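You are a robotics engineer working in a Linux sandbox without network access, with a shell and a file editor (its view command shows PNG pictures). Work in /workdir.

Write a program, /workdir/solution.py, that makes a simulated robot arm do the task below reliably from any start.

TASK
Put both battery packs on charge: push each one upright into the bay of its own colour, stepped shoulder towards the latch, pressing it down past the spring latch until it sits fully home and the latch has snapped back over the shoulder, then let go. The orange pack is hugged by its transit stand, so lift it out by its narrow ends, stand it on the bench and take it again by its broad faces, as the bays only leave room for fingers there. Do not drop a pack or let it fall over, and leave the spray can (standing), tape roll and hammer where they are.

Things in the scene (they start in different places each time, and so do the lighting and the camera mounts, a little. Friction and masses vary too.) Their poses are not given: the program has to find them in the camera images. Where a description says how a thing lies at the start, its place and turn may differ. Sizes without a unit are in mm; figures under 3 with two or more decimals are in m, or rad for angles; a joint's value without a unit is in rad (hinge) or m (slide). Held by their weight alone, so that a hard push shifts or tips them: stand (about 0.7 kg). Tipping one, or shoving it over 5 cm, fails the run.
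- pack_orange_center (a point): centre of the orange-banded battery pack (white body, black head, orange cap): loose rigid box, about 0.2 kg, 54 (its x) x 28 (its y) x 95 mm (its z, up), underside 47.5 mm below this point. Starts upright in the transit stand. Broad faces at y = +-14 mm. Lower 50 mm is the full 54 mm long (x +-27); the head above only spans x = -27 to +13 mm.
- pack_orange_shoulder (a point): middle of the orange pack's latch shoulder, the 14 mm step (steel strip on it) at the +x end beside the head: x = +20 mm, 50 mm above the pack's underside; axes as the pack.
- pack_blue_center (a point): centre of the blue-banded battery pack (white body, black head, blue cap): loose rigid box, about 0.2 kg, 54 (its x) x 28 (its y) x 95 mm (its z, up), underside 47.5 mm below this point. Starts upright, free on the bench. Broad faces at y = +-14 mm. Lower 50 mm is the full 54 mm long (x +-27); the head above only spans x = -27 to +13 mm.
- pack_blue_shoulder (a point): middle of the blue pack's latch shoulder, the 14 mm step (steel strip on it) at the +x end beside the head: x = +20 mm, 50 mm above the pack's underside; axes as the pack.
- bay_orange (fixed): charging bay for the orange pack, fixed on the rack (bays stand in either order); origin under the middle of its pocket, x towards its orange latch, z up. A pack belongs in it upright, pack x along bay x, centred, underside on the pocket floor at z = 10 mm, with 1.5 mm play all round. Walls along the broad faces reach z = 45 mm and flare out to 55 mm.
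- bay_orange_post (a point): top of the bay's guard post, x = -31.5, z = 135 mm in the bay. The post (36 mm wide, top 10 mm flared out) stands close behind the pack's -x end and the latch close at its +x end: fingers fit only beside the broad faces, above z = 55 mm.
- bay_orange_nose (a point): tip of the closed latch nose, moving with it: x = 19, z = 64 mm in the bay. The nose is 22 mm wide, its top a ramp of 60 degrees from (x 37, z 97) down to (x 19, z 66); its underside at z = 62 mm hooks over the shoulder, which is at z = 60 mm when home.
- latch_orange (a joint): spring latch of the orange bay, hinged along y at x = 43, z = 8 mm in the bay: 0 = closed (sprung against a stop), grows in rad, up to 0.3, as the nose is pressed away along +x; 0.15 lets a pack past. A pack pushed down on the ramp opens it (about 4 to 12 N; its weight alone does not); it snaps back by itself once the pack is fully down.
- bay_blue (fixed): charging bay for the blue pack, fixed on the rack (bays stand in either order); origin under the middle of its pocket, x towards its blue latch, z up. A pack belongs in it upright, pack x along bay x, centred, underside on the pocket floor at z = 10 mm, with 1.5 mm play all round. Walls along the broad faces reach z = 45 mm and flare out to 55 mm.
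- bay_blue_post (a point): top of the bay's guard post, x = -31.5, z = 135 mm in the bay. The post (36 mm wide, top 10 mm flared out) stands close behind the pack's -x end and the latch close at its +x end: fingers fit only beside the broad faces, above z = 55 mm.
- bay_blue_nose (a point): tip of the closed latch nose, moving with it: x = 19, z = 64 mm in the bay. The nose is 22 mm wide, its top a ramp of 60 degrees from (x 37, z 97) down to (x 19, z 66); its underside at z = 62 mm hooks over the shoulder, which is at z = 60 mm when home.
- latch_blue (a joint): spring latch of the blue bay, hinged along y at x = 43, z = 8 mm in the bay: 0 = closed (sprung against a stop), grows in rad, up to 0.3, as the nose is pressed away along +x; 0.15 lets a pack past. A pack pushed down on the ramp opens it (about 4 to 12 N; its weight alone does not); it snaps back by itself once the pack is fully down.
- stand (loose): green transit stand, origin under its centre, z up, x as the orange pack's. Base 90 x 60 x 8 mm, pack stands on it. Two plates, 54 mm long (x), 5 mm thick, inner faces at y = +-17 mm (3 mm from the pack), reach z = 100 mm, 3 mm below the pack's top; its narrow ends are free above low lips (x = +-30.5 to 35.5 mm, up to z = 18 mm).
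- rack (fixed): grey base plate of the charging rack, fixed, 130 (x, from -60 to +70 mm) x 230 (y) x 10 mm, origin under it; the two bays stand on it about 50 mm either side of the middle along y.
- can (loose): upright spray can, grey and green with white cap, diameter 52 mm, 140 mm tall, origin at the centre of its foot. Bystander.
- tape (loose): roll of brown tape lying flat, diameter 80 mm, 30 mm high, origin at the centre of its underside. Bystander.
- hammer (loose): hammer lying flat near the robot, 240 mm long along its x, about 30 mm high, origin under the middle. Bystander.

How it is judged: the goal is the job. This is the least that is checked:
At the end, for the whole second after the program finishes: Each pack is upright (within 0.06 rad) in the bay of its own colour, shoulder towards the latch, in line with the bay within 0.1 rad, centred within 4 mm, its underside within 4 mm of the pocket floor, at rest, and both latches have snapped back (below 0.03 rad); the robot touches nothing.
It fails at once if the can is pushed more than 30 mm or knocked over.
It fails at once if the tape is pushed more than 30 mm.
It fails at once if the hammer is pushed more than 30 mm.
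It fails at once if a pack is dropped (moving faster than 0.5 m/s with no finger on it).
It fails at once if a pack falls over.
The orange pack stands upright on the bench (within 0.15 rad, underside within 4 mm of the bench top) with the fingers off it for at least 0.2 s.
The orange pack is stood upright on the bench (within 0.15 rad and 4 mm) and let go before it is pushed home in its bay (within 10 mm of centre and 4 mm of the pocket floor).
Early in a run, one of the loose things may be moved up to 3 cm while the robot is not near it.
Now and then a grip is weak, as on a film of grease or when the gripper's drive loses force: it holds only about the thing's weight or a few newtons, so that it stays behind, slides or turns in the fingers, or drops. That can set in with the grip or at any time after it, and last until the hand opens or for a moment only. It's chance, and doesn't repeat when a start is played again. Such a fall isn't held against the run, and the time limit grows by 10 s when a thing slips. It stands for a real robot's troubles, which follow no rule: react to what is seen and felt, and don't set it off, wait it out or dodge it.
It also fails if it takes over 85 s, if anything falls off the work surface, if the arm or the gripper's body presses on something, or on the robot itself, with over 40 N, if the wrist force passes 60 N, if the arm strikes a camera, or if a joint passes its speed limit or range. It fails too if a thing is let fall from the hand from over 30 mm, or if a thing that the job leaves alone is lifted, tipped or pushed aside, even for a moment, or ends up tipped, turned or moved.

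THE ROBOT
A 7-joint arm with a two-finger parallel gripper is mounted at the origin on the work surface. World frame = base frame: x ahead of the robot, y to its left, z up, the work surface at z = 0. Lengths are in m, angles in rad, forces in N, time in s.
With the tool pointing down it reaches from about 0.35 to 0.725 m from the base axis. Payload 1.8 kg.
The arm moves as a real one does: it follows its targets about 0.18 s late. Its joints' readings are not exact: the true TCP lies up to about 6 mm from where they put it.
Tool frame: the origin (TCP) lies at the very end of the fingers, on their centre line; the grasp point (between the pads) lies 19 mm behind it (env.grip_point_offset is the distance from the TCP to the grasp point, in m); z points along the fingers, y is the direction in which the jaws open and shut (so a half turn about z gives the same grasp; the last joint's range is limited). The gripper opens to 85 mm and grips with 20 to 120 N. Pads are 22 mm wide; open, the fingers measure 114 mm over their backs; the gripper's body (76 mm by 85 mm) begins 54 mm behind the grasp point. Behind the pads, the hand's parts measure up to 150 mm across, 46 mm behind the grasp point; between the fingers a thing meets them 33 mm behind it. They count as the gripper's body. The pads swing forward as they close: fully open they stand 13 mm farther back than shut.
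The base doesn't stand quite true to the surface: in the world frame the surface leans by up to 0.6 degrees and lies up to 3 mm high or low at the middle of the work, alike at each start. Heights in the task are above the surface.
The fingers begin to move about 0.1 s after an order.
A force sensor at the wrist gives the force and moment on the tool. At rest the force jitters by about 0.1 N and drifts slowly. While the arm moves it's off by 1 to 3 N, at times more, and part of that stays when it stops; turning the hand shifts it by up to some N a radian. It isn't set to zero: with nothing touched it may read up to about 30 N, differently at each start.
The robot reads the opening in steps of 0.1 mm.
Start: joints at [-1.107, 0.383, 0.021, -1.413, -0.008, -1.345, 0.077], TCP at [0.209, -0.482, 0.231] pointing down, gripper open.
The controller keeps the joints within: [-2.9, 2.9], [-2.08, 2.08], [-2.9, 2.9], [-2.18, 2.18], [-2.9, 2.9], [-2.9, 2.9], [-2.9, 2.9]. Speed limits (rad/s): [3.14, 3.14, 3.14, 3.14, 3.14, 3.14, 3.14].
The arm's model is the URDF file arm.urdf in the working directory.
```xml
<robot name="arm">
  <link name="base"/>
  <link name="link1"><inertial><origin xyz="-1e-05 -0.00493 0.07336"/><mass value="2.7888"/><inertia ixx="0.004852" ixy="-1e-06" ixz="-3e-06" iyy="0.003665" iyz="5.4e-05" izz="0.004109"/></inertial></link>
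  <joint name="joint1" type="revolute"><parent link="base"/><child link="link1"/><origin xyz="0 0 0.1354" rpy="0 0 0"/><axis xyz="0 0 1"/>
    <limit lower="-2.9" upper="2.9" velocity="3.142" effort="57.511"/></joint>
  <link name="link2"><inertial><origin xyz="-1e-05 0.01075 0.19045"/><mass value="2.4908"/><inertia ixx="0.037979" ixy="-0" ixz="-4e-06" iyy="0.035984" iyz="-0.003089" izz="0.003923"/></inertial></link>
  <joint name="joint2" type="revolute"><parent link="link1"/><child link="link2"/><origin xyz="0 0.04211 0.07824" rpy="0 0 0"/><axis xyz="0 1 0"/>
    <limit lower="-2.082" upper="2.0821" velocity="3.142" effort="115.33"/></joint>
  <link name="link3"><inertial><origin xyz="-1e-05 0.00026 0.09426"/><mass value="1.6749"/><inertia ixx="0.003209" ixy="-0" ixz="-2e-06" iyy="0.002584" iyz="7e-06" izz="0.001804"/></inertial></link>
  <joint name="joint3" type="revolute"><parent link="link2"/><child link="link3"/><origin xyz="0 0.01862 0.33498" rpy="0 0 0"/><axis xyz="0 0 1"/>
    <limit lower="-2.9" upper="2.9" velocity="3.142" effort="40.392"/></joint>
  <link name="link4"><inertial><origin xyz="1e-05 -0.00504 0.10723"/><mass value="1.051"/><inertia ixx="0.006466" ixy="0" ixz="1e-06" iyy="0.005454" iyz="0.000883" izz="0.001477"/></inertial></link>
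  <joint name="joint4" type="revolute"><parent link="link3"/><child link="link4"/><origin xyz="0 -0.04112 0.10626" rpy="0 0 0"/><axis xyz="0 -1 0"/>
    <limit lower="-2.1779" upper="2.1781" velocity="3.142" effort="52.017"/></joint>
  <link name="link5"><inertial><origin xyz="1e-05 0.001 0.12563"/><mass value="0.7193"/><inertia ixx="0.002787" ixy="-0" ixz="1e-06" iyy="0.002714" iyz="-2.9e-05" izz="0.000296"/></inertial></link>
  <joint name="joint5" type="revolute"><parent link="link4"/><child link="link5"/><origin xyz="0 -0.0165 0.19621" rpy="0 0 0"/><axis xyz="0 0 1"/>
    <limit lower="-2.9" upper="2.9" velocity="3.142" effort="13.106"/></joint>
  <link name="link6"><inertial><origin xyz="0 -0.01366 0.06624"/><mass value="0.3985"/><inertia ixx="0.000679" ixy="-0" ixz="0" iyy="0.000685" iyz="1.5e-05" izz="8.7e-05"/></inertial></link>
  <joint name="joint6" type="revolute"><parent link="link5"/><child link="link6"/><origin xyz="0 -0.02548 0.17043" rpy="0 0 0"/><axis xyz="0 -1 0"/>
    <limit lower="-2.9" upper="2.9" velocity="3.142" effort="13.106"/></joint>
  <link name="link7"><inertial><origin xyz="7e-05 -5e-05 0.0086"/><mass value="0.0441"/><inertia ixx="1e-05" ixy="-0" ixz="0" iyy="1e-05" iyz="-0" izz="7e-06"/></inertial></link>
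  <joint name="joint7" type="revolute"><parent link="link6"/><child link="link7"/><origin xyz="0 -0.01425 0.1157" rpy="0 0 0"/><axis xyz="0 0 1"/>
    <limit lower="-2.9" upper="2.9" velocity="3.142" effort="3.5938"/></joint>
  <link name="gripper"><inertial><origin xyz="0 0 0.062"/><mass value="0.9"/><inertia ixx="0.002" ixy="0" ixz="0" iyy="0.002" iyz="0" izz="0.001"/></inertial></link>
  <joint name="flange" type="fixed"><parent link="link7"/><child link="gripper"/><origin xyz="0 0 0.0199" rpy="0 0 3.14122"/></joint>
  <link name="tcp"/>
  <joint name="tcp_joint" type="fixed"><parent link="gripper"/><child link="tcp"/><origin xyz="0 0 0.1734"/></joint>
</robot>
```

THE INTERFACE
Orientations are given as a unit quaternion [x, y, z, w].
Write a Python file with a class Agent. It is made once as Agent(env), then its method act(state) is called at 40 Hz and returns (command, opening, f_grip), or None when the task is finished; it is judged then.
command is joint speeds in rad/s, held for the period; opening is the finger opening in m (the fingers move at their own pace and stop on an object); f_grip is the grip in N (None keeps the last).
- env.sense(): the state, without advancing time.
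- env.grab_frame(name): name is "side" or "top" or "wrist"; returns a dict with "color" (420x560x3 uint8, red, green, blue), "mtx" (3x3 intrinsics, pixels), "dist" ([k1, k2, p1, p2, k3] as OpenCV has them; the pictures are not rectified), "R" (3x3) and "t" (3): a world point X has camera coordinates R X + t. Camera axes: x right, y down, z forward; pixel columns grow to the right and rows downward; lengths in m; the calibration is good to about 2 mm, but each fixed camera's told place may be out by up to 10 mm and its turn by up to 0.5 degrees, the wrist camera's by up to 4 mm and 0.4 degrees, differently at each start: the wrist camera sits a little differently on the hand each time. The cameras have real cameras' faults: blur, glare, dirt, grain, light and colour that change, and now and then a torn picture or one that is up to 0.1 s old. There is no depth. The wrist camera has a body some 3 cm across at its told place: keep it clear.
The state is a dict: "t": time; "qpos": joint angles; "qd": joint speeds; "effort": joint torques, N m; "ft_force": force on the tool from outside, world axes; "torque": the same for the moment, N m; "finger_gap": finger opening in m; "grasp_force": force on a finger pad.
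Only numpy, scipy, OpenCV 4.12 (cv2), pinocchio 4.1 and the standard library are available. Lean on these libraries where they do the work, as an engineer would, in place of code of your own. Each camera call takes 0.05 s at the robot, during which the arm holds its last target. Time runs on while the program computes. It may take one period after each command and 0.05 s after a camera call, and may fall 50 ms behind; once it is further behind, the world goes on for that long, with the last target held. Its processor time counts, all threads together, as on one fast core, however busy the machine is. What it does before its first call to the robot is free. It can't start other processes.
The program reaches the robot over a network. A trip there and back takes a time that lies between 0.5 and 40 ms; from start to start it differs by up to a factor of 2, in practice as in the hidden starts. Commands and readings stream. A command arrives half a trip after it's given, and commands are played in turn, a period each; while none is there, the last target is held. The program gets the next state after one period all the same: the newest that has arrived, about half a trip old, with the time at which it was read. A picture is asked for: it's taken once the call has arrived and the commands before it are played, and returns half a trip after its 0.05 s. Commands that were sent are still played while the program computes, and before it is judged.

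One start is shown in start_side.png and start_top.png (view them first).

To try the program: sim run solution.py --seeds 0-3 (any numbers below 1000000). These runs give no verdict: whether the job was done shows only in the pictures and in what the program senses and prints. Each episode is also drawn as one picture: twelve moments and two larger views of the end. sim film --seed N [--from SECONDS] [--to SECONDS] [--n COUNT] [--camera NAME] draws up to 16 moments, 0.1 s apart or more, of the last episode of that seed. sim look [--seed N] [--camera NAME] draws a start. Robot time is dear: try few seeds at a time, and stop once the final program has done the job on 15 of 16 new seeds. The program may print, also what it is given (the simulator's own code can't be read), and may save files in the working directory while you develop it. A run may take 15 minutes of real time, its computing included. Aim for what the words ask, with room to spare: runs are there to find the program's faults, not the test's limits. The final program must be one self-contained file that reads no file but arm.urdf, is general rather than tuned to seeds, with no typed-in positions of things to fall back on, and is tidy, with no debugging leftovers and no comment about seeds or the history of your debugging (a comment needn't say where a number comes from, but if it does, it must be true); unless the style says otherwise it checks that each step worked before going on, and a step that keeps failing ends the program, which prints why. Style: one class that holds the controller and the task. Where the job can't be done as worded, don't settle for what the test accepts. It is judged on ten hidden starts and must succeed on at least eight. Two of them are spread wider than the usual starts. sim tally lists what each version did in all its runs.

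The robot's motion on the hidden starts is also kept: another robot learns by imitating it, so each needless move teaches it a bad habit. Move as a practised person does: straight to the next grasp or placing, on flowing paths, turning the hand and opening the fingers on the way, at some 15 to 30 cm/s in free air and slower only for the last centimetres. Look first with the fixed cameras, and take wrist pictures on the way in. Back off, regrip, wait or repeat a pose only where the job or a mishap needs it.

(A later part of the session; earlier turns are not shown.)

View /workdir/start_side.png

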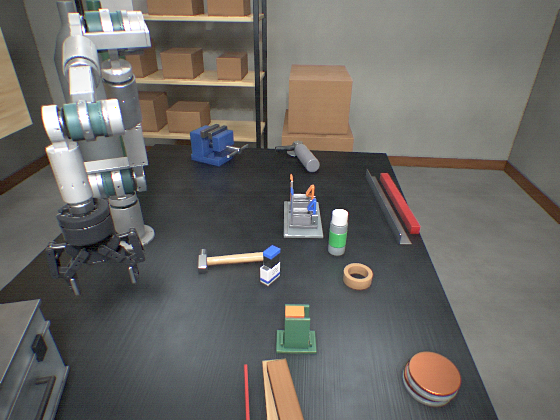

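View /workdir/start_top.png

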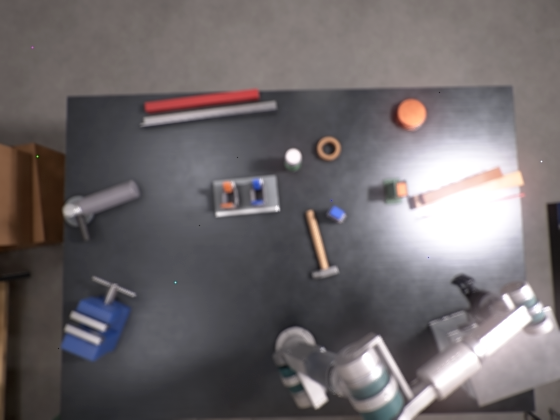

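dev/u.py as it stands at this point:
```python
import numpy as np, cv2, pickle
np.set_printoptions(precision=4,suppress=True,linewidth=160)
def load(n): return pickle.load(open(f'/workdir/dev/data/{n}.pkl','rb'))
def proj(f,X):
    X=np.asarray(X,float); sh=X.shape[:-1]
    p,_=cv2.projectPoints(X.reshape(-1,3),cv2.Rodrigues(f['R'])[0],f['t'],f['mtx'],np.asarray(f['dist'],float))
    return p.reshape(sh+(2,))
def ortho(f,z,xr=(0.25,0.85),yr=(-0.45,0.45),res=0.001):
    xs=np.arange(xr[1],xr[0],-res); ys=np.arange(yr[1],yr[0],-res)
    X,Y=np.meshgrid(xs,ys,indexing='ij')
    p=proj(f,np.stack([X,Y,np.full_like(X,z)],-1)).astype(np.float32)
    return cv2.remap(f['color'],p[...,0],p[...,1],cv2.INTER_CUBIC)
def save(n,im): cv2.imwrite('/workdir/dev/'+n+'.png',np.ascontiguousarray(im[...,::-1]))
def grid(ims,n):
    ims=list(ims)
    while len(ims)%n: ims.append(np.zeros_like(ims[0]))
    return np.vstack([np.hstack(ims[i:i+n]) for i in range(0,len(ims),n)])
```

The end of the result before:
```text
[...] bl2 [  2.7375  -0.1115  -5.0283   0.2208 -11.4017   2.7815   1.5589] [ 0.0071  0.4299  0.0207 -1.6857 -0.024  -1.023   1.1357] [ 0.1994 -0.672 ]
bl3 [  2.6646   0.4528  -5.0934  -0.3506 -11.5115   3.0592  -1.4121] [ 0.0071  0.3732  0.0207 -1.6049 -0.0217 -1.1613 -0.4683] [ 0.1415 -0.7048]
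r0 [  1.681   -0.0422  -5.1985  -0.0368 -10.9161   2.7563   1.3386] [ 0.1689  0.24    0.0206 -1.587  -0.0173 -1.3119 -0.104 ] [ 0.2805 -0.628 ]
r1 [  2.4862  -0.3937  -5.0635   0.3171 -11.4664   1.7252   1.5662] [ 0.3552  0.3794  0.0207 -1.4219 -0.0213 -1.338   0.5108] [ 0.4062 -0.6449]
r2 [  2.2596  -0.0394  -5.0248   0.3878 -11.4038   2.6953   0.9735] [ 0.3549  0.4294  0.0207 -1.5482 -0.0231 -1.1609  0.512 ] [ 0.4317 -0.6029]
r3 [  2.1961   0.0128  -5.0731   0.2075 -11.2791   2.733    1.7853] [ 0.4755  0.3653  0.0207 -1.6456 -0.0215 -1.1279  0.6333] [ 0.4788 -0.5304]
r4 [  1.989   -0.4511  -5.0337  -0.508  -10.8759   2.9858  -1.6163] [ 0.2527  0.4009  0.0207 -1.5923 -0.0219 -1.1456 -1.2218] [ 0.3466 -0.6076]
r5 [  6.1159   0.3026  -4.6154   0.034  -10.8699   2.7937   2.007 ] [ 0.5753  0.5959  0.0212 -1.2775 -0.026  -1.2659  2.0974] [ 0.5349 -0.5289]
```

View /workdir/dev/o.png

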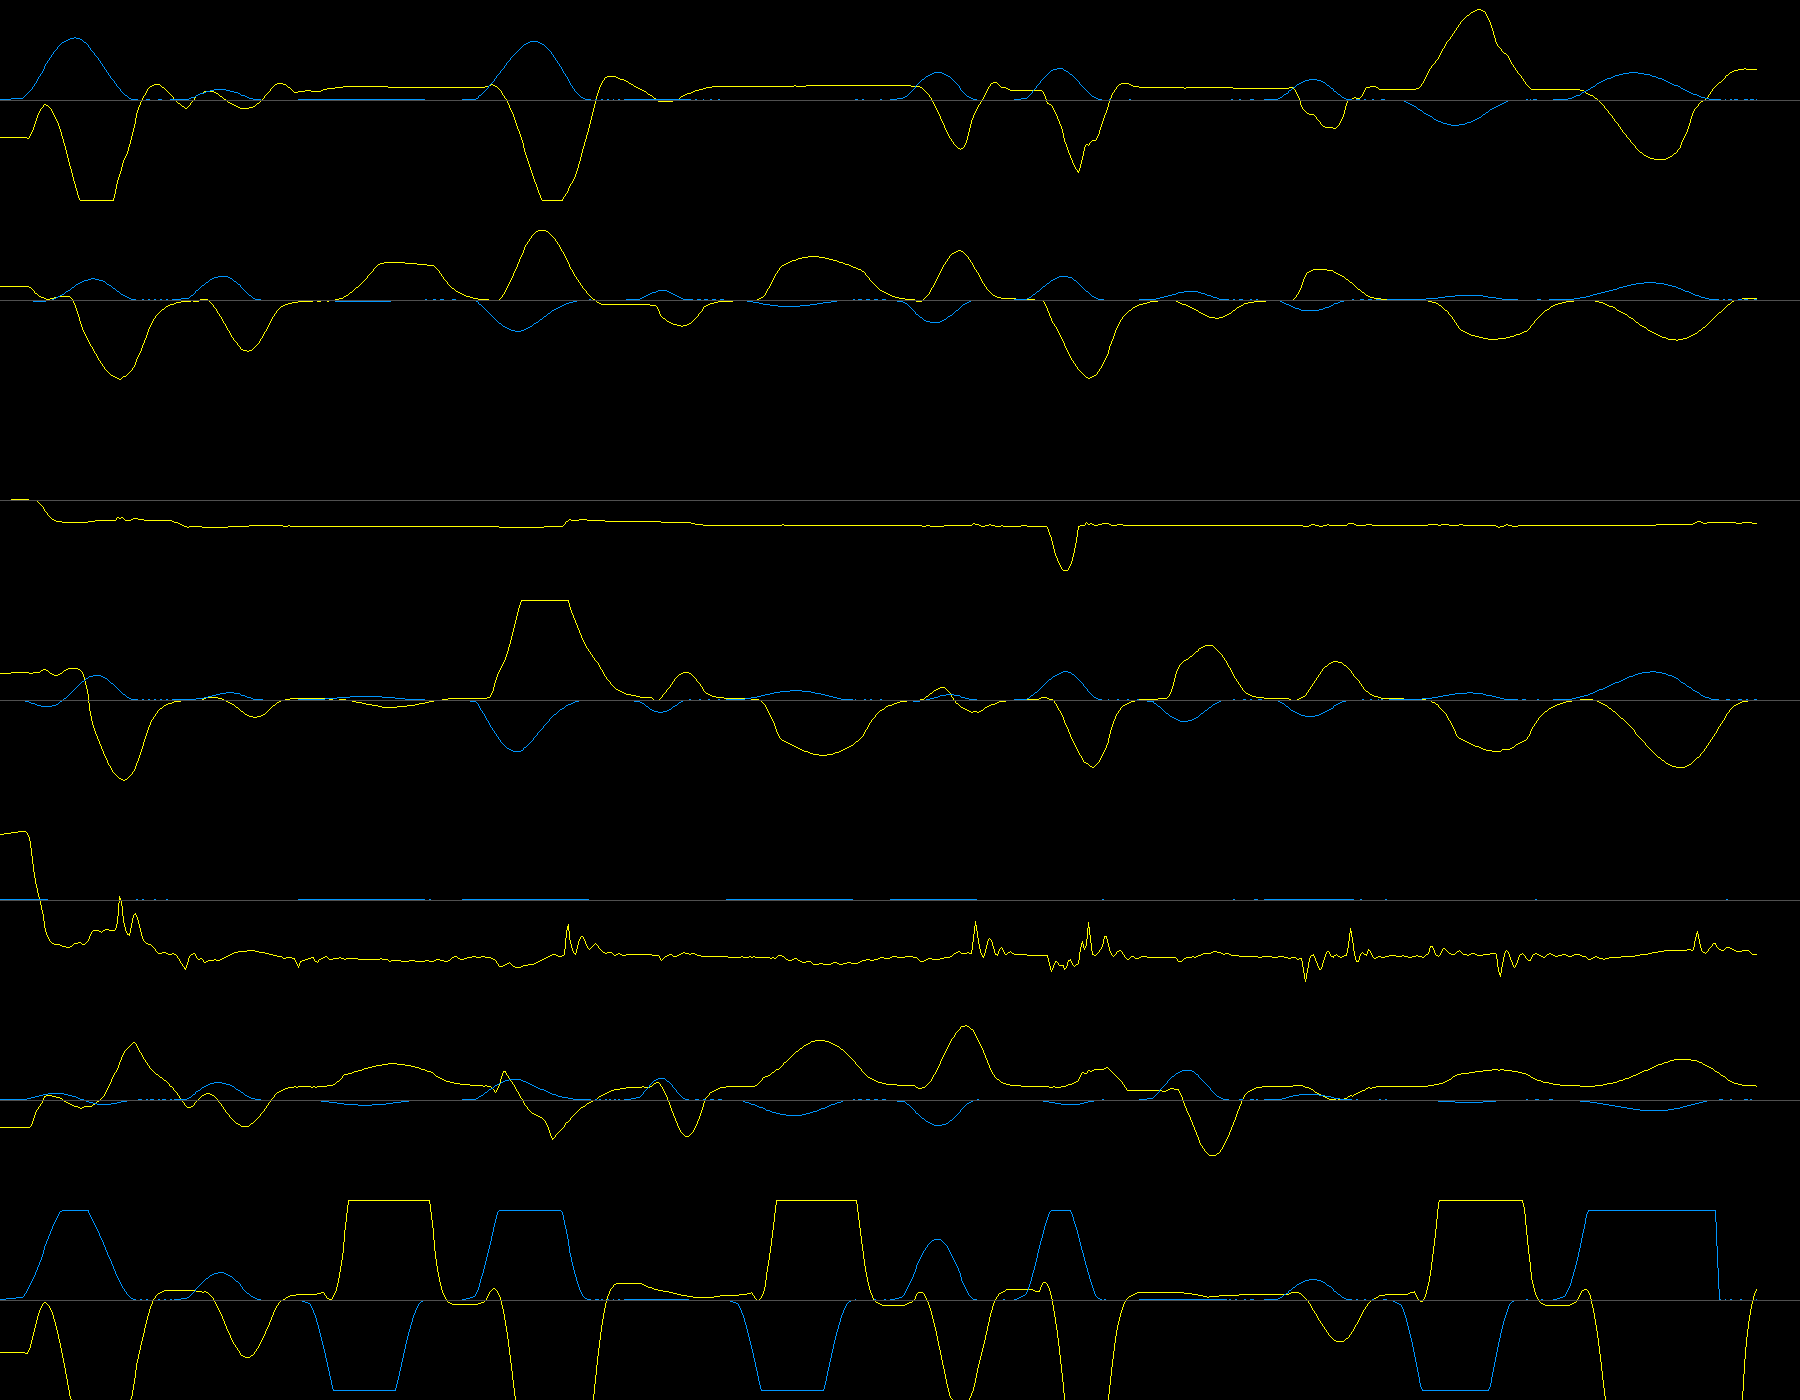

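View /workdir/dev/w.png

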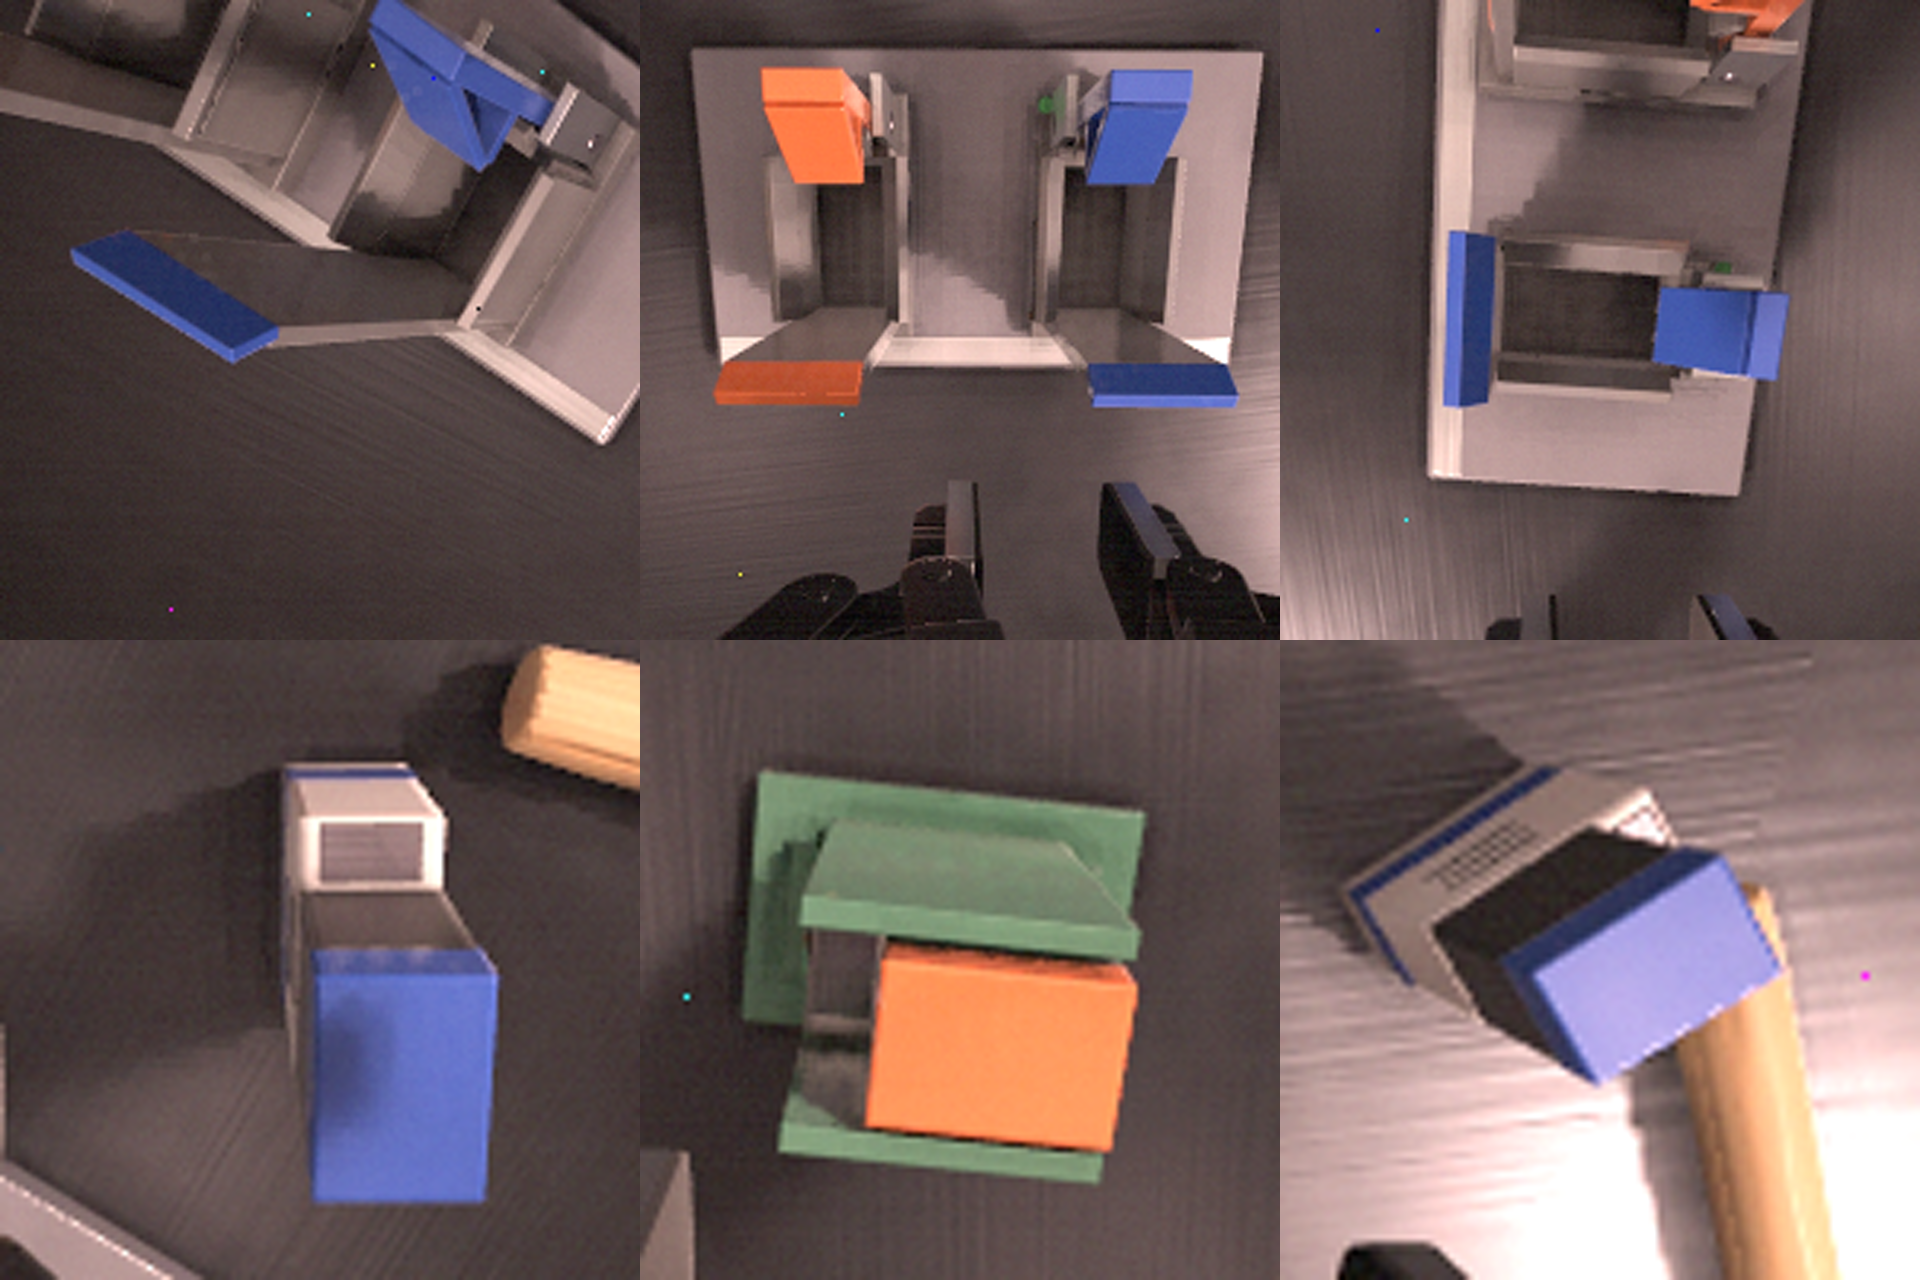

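```bash
cd /workdir/dev; cat > vis.py <<'E'
import numpy as np, cv2
from scipy.spatial.transform import Rotation
BENCH, ORANGE, BLUE, GREEN, WHITE, BLACK, GREY, HAND = range(8)
PAINT = np.array([[60,60,60],[235,125,55],[50,90,200],[65,150,95],[215,215,215],[35,35,35],[130,130,130],[40,40,40]],np.float32)

def box(x0,x1,y0,y1,z0,z1,paint):
    return [(x0,z0),(x1,z0),(x1,z1),(x0,z1)],y0,y1,paint

def solid(prisms, spacing=3.0):
    """Convex prisms (anticlockwise x-z outline, y range, paint; in mm) as face planes and edge samples."""
    planes=np.tile([0,0,0,1.0],(len(prisms),8,1)); points=[];tangents=[];owner=[];corners=[]
    for i,(outline,y0,y1,_) in enumerate(prisms):
        planes[i,:2]=[[0,-1,0,-y0/1e3],[0,1,0,y1/1e3]]
        for k,((xa,za),(xb,zb)) in enumerate(zip(outline,outline[1:]+outline[:1])):
            n=np.array([zb-za,0,xa-xb])/np.hypot(zb-za,xa-xb)
            planes[i,k+2]=[*n,n@[xa,0,za]/1e3]
            corners+= [(xa,y0,za),(xa,y1,za)]
            for a,b in (((xa,y0,za),(xb,y0,zb)),((xa,y1,za),(xb,y1,zb)),((xa,y0,za),(xa,y1,za))):
                a,b=np.array(a,float),np.array(b,float); L=np.linalg.norm(b-a)
                m=int(np.clip(L/spacing,1,14))
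                for u in (np.arange(m)+1)/(m+1):
                    points.append((a+u*(b-a))/1e3);tangents.append((b-a)/L);owner.append(i)
    paint=np.array([p[3] for p in prisms])
    return dict(planes=planes,paint=paint,points=np.array(points),tangents=np.array(tangents),own=paint[owner],corners=np.array(corners)/1e3)

def pose(x,y,z,yaw):
    T=np.eye(4);c,s=np.cos(yaw),np.sin(yaw);T[:2,:2]=[[c,-s],[s,c]];T[:3,3]=x,y,z;return T
def apply(T,P): return P@T[:3,:3].T+T[:3,3]

def prep(f):
    v=dict(f); im=f['color']
    grey=np.median(im[::6,::6].reshape(-1,3),axis=0)+8
    v['rgb']=im.astype(np.float32)*(grey.mean()/grey).astype(np.float32)
    v['eye']=-f['R'].T@f['t']; v['floor']=np.float32(0.3*grey.mean())
    return v
def project(v,X):
    c=X@v['R'].T+v['t']; p=c[...,:2]/np.maximum(c[...,2:],1e-3)
    k1,k2,_,_,k3=v['dist']
    if k1:
        r=np.minimum((p*p).sum(-1,keepdims=True),1.2); p=p*(1+r*(k1+r*(k2+r*k3)))
    return p*v['mtx'][[0,1],[0,1]]+v['mtx'][:2,2]
def rays(v,px):
    p=cv2.undistortPoints(px.reshape(-1,1,2).astype(float),v['mtx'],np.asarray(v['dist'],float))[:,0]
    return np.c_[p,np.ones(len(p))]@v['R']
def cast(v,px,scene):
    d=rays(v,px); depth=np.full(len(d),np.inf); paint=np.full(len(d),BENCH)
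    for m,T in scene:
        o=(v['eye']-T[:3,3])@T[:3,:3]; n=m['planes'][...,:3]
        den=(n.reshape(-1,3)@(d@T[:3,:3]).T).reshape(*n.shape[:2],-1).astype(np.float32)
        den[np.abs(den)<1e-9]=1e-9
        t=(m['planes'][...,3]-n@o).astype(np.float32)[...,None]/den
        near=np.where(den<0,t,0).max(1); far=np.where(den>0,t,np.inf).min(1)
        near[near>=far]=np.inf
        k=near.argmin(0); z=near.min(0); hit=z<depth
        depth[hit]=z[hit];paint[hit]=m['paint'][k[hit]]
    return depth,paint
def tone(rgb,floor):
    l=np.log(rgb+floor); return l-0.75*l.mean(-1,keepdims=True)
TONE=tone(PAINT,20)
def normals(v,P,Tn):
    p=project(v,P); t=project(v,P+1e-3*Tn)-p
    t/=np.linalg.norm(t,axis=1,keepdims=True)+1e-12
    return p,np.c_[-t[:,1],t[:,0]]
def outline(v,m,T,others):
    k=np.flatnonzero(np.isin(m['own'],(ORANGE,BLUE,GREEN,WHITE)))
    P=apply(T,m['points'][k]); p,n=normals(v,P,m['tangents'][k]@T[:3,:3].T)
    scene=[(m,T)]+others
    z=(P@v['R'].T+v['t'])[:,2]
    ok=(p>6).all(1)&(p<[553,413]).all(1)&(z>0.05)
    if ok.any(): ok[ok]=cast(v,p[ok],scene)[0]>z[ok]-0.001
    k,p,n=k[ok],p[ok],n[ok]
    if not len(k): return k,np.zeros((0,3))
    s=cast(v,p[:,None]+np.array([-1.8,-.2,.2,1.8])[:,None]*n[:,None],scene)[1].reshape(-1,4)
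    ok=(s[:,0]==s[:,1])&(s[:,2]==s[:,3])&(s[:,1]!=s[:,2])&(s!=HAND).all(1)&(s==m['own'][k,None]).any(1)
    return k[ok],TONE[s[ok,2]]-TONE[s[ok,1]]
def edges(v,p,n,step,reach):
    s=np.arange(-reach-3,reach+3.1,0.5,dtype=np.float32)
    xy=(p[:,None]+s[:,None]*n[:,None]).astype(np.float32); t=np.c_[n[:,1],-n[:,0]][:,None].astype(np.float32)
    prof=sum(cv2.remap(v['rgb'],xy+a*t,None,cv2.INTER_LINEAR,borderMode=cv2.BORDER_REPLICATE) for a in (-1,0,1))/3
    g=np.einsum('nsc,nc->ns',tone(prof,v['floor']),step/(step*step).sum(1,keepdims=True))
    rise=g[:,9:-3]-g[:,3:-9]
    best=(np.minimum(rise,0.2+0.5*rise)*(1-0.4*(s[6:-6]/reach)**2)).argmax(1); i=np.arange(len(p))
    w=prof[i[:,None],best[:,None]+np.arange(2,11)]
    d=w[:,-1]-w[:,0]
    u=np.clip(np.einsum('nsc,nc->ns',w-w[:,:1],d)/((d*d).sum(1,keepdims=True)+1e-6),0,1)
    return s[best+6]+0.5*(4.5-u.sum(1)),rise[i,best]>0.2
def fit(v,m,T0,sigma,others=[],reaches=(8,5,3,2),start=None):
    T=(T0 if start is None else start).copy(); W=np.diag(1/np.square(sigma))
    for reach in reaches:
        if reach in (reaches[0],reaches[-2]): k,step=outline(v,m,T,others)
        if len(k)<12: return T,0,None
        p,n=normals(v,apply(T,m['points'][k]),m['tangents'][k]@T[:3,:3].T)
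        off,seen=edges(v,p,n,step,reach); goal=p+off[:,None]*n
        for scale in (reach*.7,reach*.45,reach*.3):
            P=apply(T,m['points'][k]); p=project(v,P); r=((goal-p)*n).sum(1)
            G=np.stack([((project(v,P+1e-4*e)-p)*n).sum(1)/1e-4 for e in np.eye(3)],1)
            J=np.c_[G,np.cross(P-T[:3,3],G)]
            w=seen/(1+(r/scale)**2)**2
            e=np.r_[T[:3,3]-T0[:3,3],Rotation.from_matrix(T[:3,:3]@T0[:3,:3].T).as_rotvec()]
            H=J.T@(J*w[:,None])/2+W
            dx=np.linalg.solve(H,J.T@(w*r)/2-W@e)
            T[:3,3]+=dx[:3];T[:3,:3]=Rotation.from_rotvec(dx[3:]).as_matrix()@T[:3,:3]
    return T,np.mean(seen&(abs(r)<1)),dict(k=k,p=p,goal=goal,seen=seen,r=r,n=n,H=H)

def pack(c,cap=85): return [box(-27,27,-14,14,0,5,WHITE),box(-27,27,-14,14,5,15,c),box(-27,27,-14,14,15,50,WHITE),box(-27,13,-14,14,50,cap,BLACK),box(-27,13,-14,14,cap,95,c)]
def stand(): return [box(-45,45,-30,30,-8,0,GREEN),box(-27,27,17,22,0,92,GREEN),box(-27,27,-22,-17,0,92,GREEN)]
def shift(pr,dy=0,dz=0): return [([(x,z+dz) for x,z in o],a+dy,b+dy,c) for o,a,b,c in pr]
def bay(c,a=(-28.5,125,-35.5,135.5,-38,133.7,-31.5,123,45,97,18,11)):
    return [([(a[0],a[1]),(a[2],a[3]),(a[4],a[5]),(a[6],a[7])],-a[10],a[10],c),
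      box(-34.5,-28.5,-18,18,0,124,GREY),([(19,62),(37,62),(37,97),(19,66)],-a[11],a[11],c),box(37,a[8],-a[11],a[11],10,a[9],c),
      box(-30,30,15.5,22,0,55,GREY),box(-30,30,-22,-15.5,0,55,GREY),box(28,55,11.5,17,0,45,GREY),box(28,55,-17,-11.5,0,45,GREY),box(-28,55,-15,15,0,10,GREY)]
def draw(v,info,m=None,T=None,z=5,pad=15):
    p=info['p'];lo=np.maximum(p.min(0)-pad,0).astype(int);hi=(p.max(0)+pad).astype(int)
    w=max(hi-lo); z=600/w
    im=cv2.warpAffine(cv2.convertScaleAbs(v['color'],alpha=1.3),np.array([[z,0,-lo[0]*z],[0,z,-lo[1]*z]]),(600,600),flags=cv2.INTER_CUBIC)
    for a,b,s in zip(p,info['goal'],info['seen']):
        a=tuple(np.round((a-lo)*z).astype(int));b=tuple(np.round((b-lo)*z).astype(int))
        cv2.circle(im,a,2,(0,255,0) if s else (255,0,255),-1)
        if s: cv2.line(im,a,b,(255,255,0))
    return im
E
python3 - <<'E'
from u import *
from vis import *
import time
F,L=load('fly5')
def show(T): return np.r_[T[:3,3]*1000,np.degrees(Rotation.from_matrix(T[:3,:3]).as_euler('xyz'))].round(1)
ims=[]
sig=[.02,.02,.01,.01,.01,.2]
rack=solid(shift(bay(ORANGE),50)+shift(bay(BLUE),-50))
for m,T0,idx in ((solid(pack(ORANGE)+stand()),pose(.53,-.319,.008,-.08),(3,4,5)),(solid(pack(BLUE)),pose(.497,-.03,0,-1.1),(6,7,8,9,10)),(rack,pose(.508,.2,.01,-.13),(9,10,11,12,13,14,8))):
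  for i in idx:
    v=prep(F[i]);t=time.time();T,q,info=fit(v,m,T0,sig,reaches=(12,8,5,3,2));print(F[i]['tag'],show(T),round(q,2),len(info['k']),round(time.time()-t,3))
    ims.append(draw(v,info))
save('w',grid([ims[i] for i in (1,2,4,7,8,10,11,12,14)],3))
E
```

View /workdir/dev/w.png

```text
st_far [ 527.  -334.7    5.5   -0.     0.6   -7.8] 0.96 112 0.022
st_near [ 529.1 -326.2    4.8    0.     0.2  -10.5] 0.34 107 0.019
st_x [ 531.  -333.7    2.3    0.1    0.    -7.6] 0.86 175 0.021
bl [479.1 -25.8  -3.1  -0.4  -0.  -62.5] 0.91 86 0.015
bl2 [478.8 -25.2  -3.6  -0.5   0.1 -62.9] 0.89 107 0.016
bl3 [482.4 -22.3  -3.2  -0.3   0.  -62.4] 0.89 98 0.016
r0 [481.  -26.1  -8.4  -0.3   0.1 -62.8] 0.99 111 0.018
r1 [480.5 -28.3  -6.5  -0.1   0.  -62.3] 0.72 121 0.018
r0 [515.1 205.1  -2.2  -0.2  -0.3  -7.7] 0.59 152 0.021
r1 [512.8 202.1  -1.7  -0.1  -0.1  -7.9] 0.73 184 0.022
r2 [512.2 202.3  -1.2  -0.2  -0.   -7.8] 0.58 178 0.022
r3 [515.1 198.4  -1.2  -0.4  -0.6  -7.8] 0.68 162 0.022
r4 [516.9 207.1  -0.7  -0.   -0.4  -9.6] 0.61 114 0.019
r5 [510.5 196.4   3.9  -0.2   0.2  -7.8] 0.74 142 0.021
bl3 [515.  206.    4.1  -0.2   0.4  -7.8] 0.82 100 0.019
```

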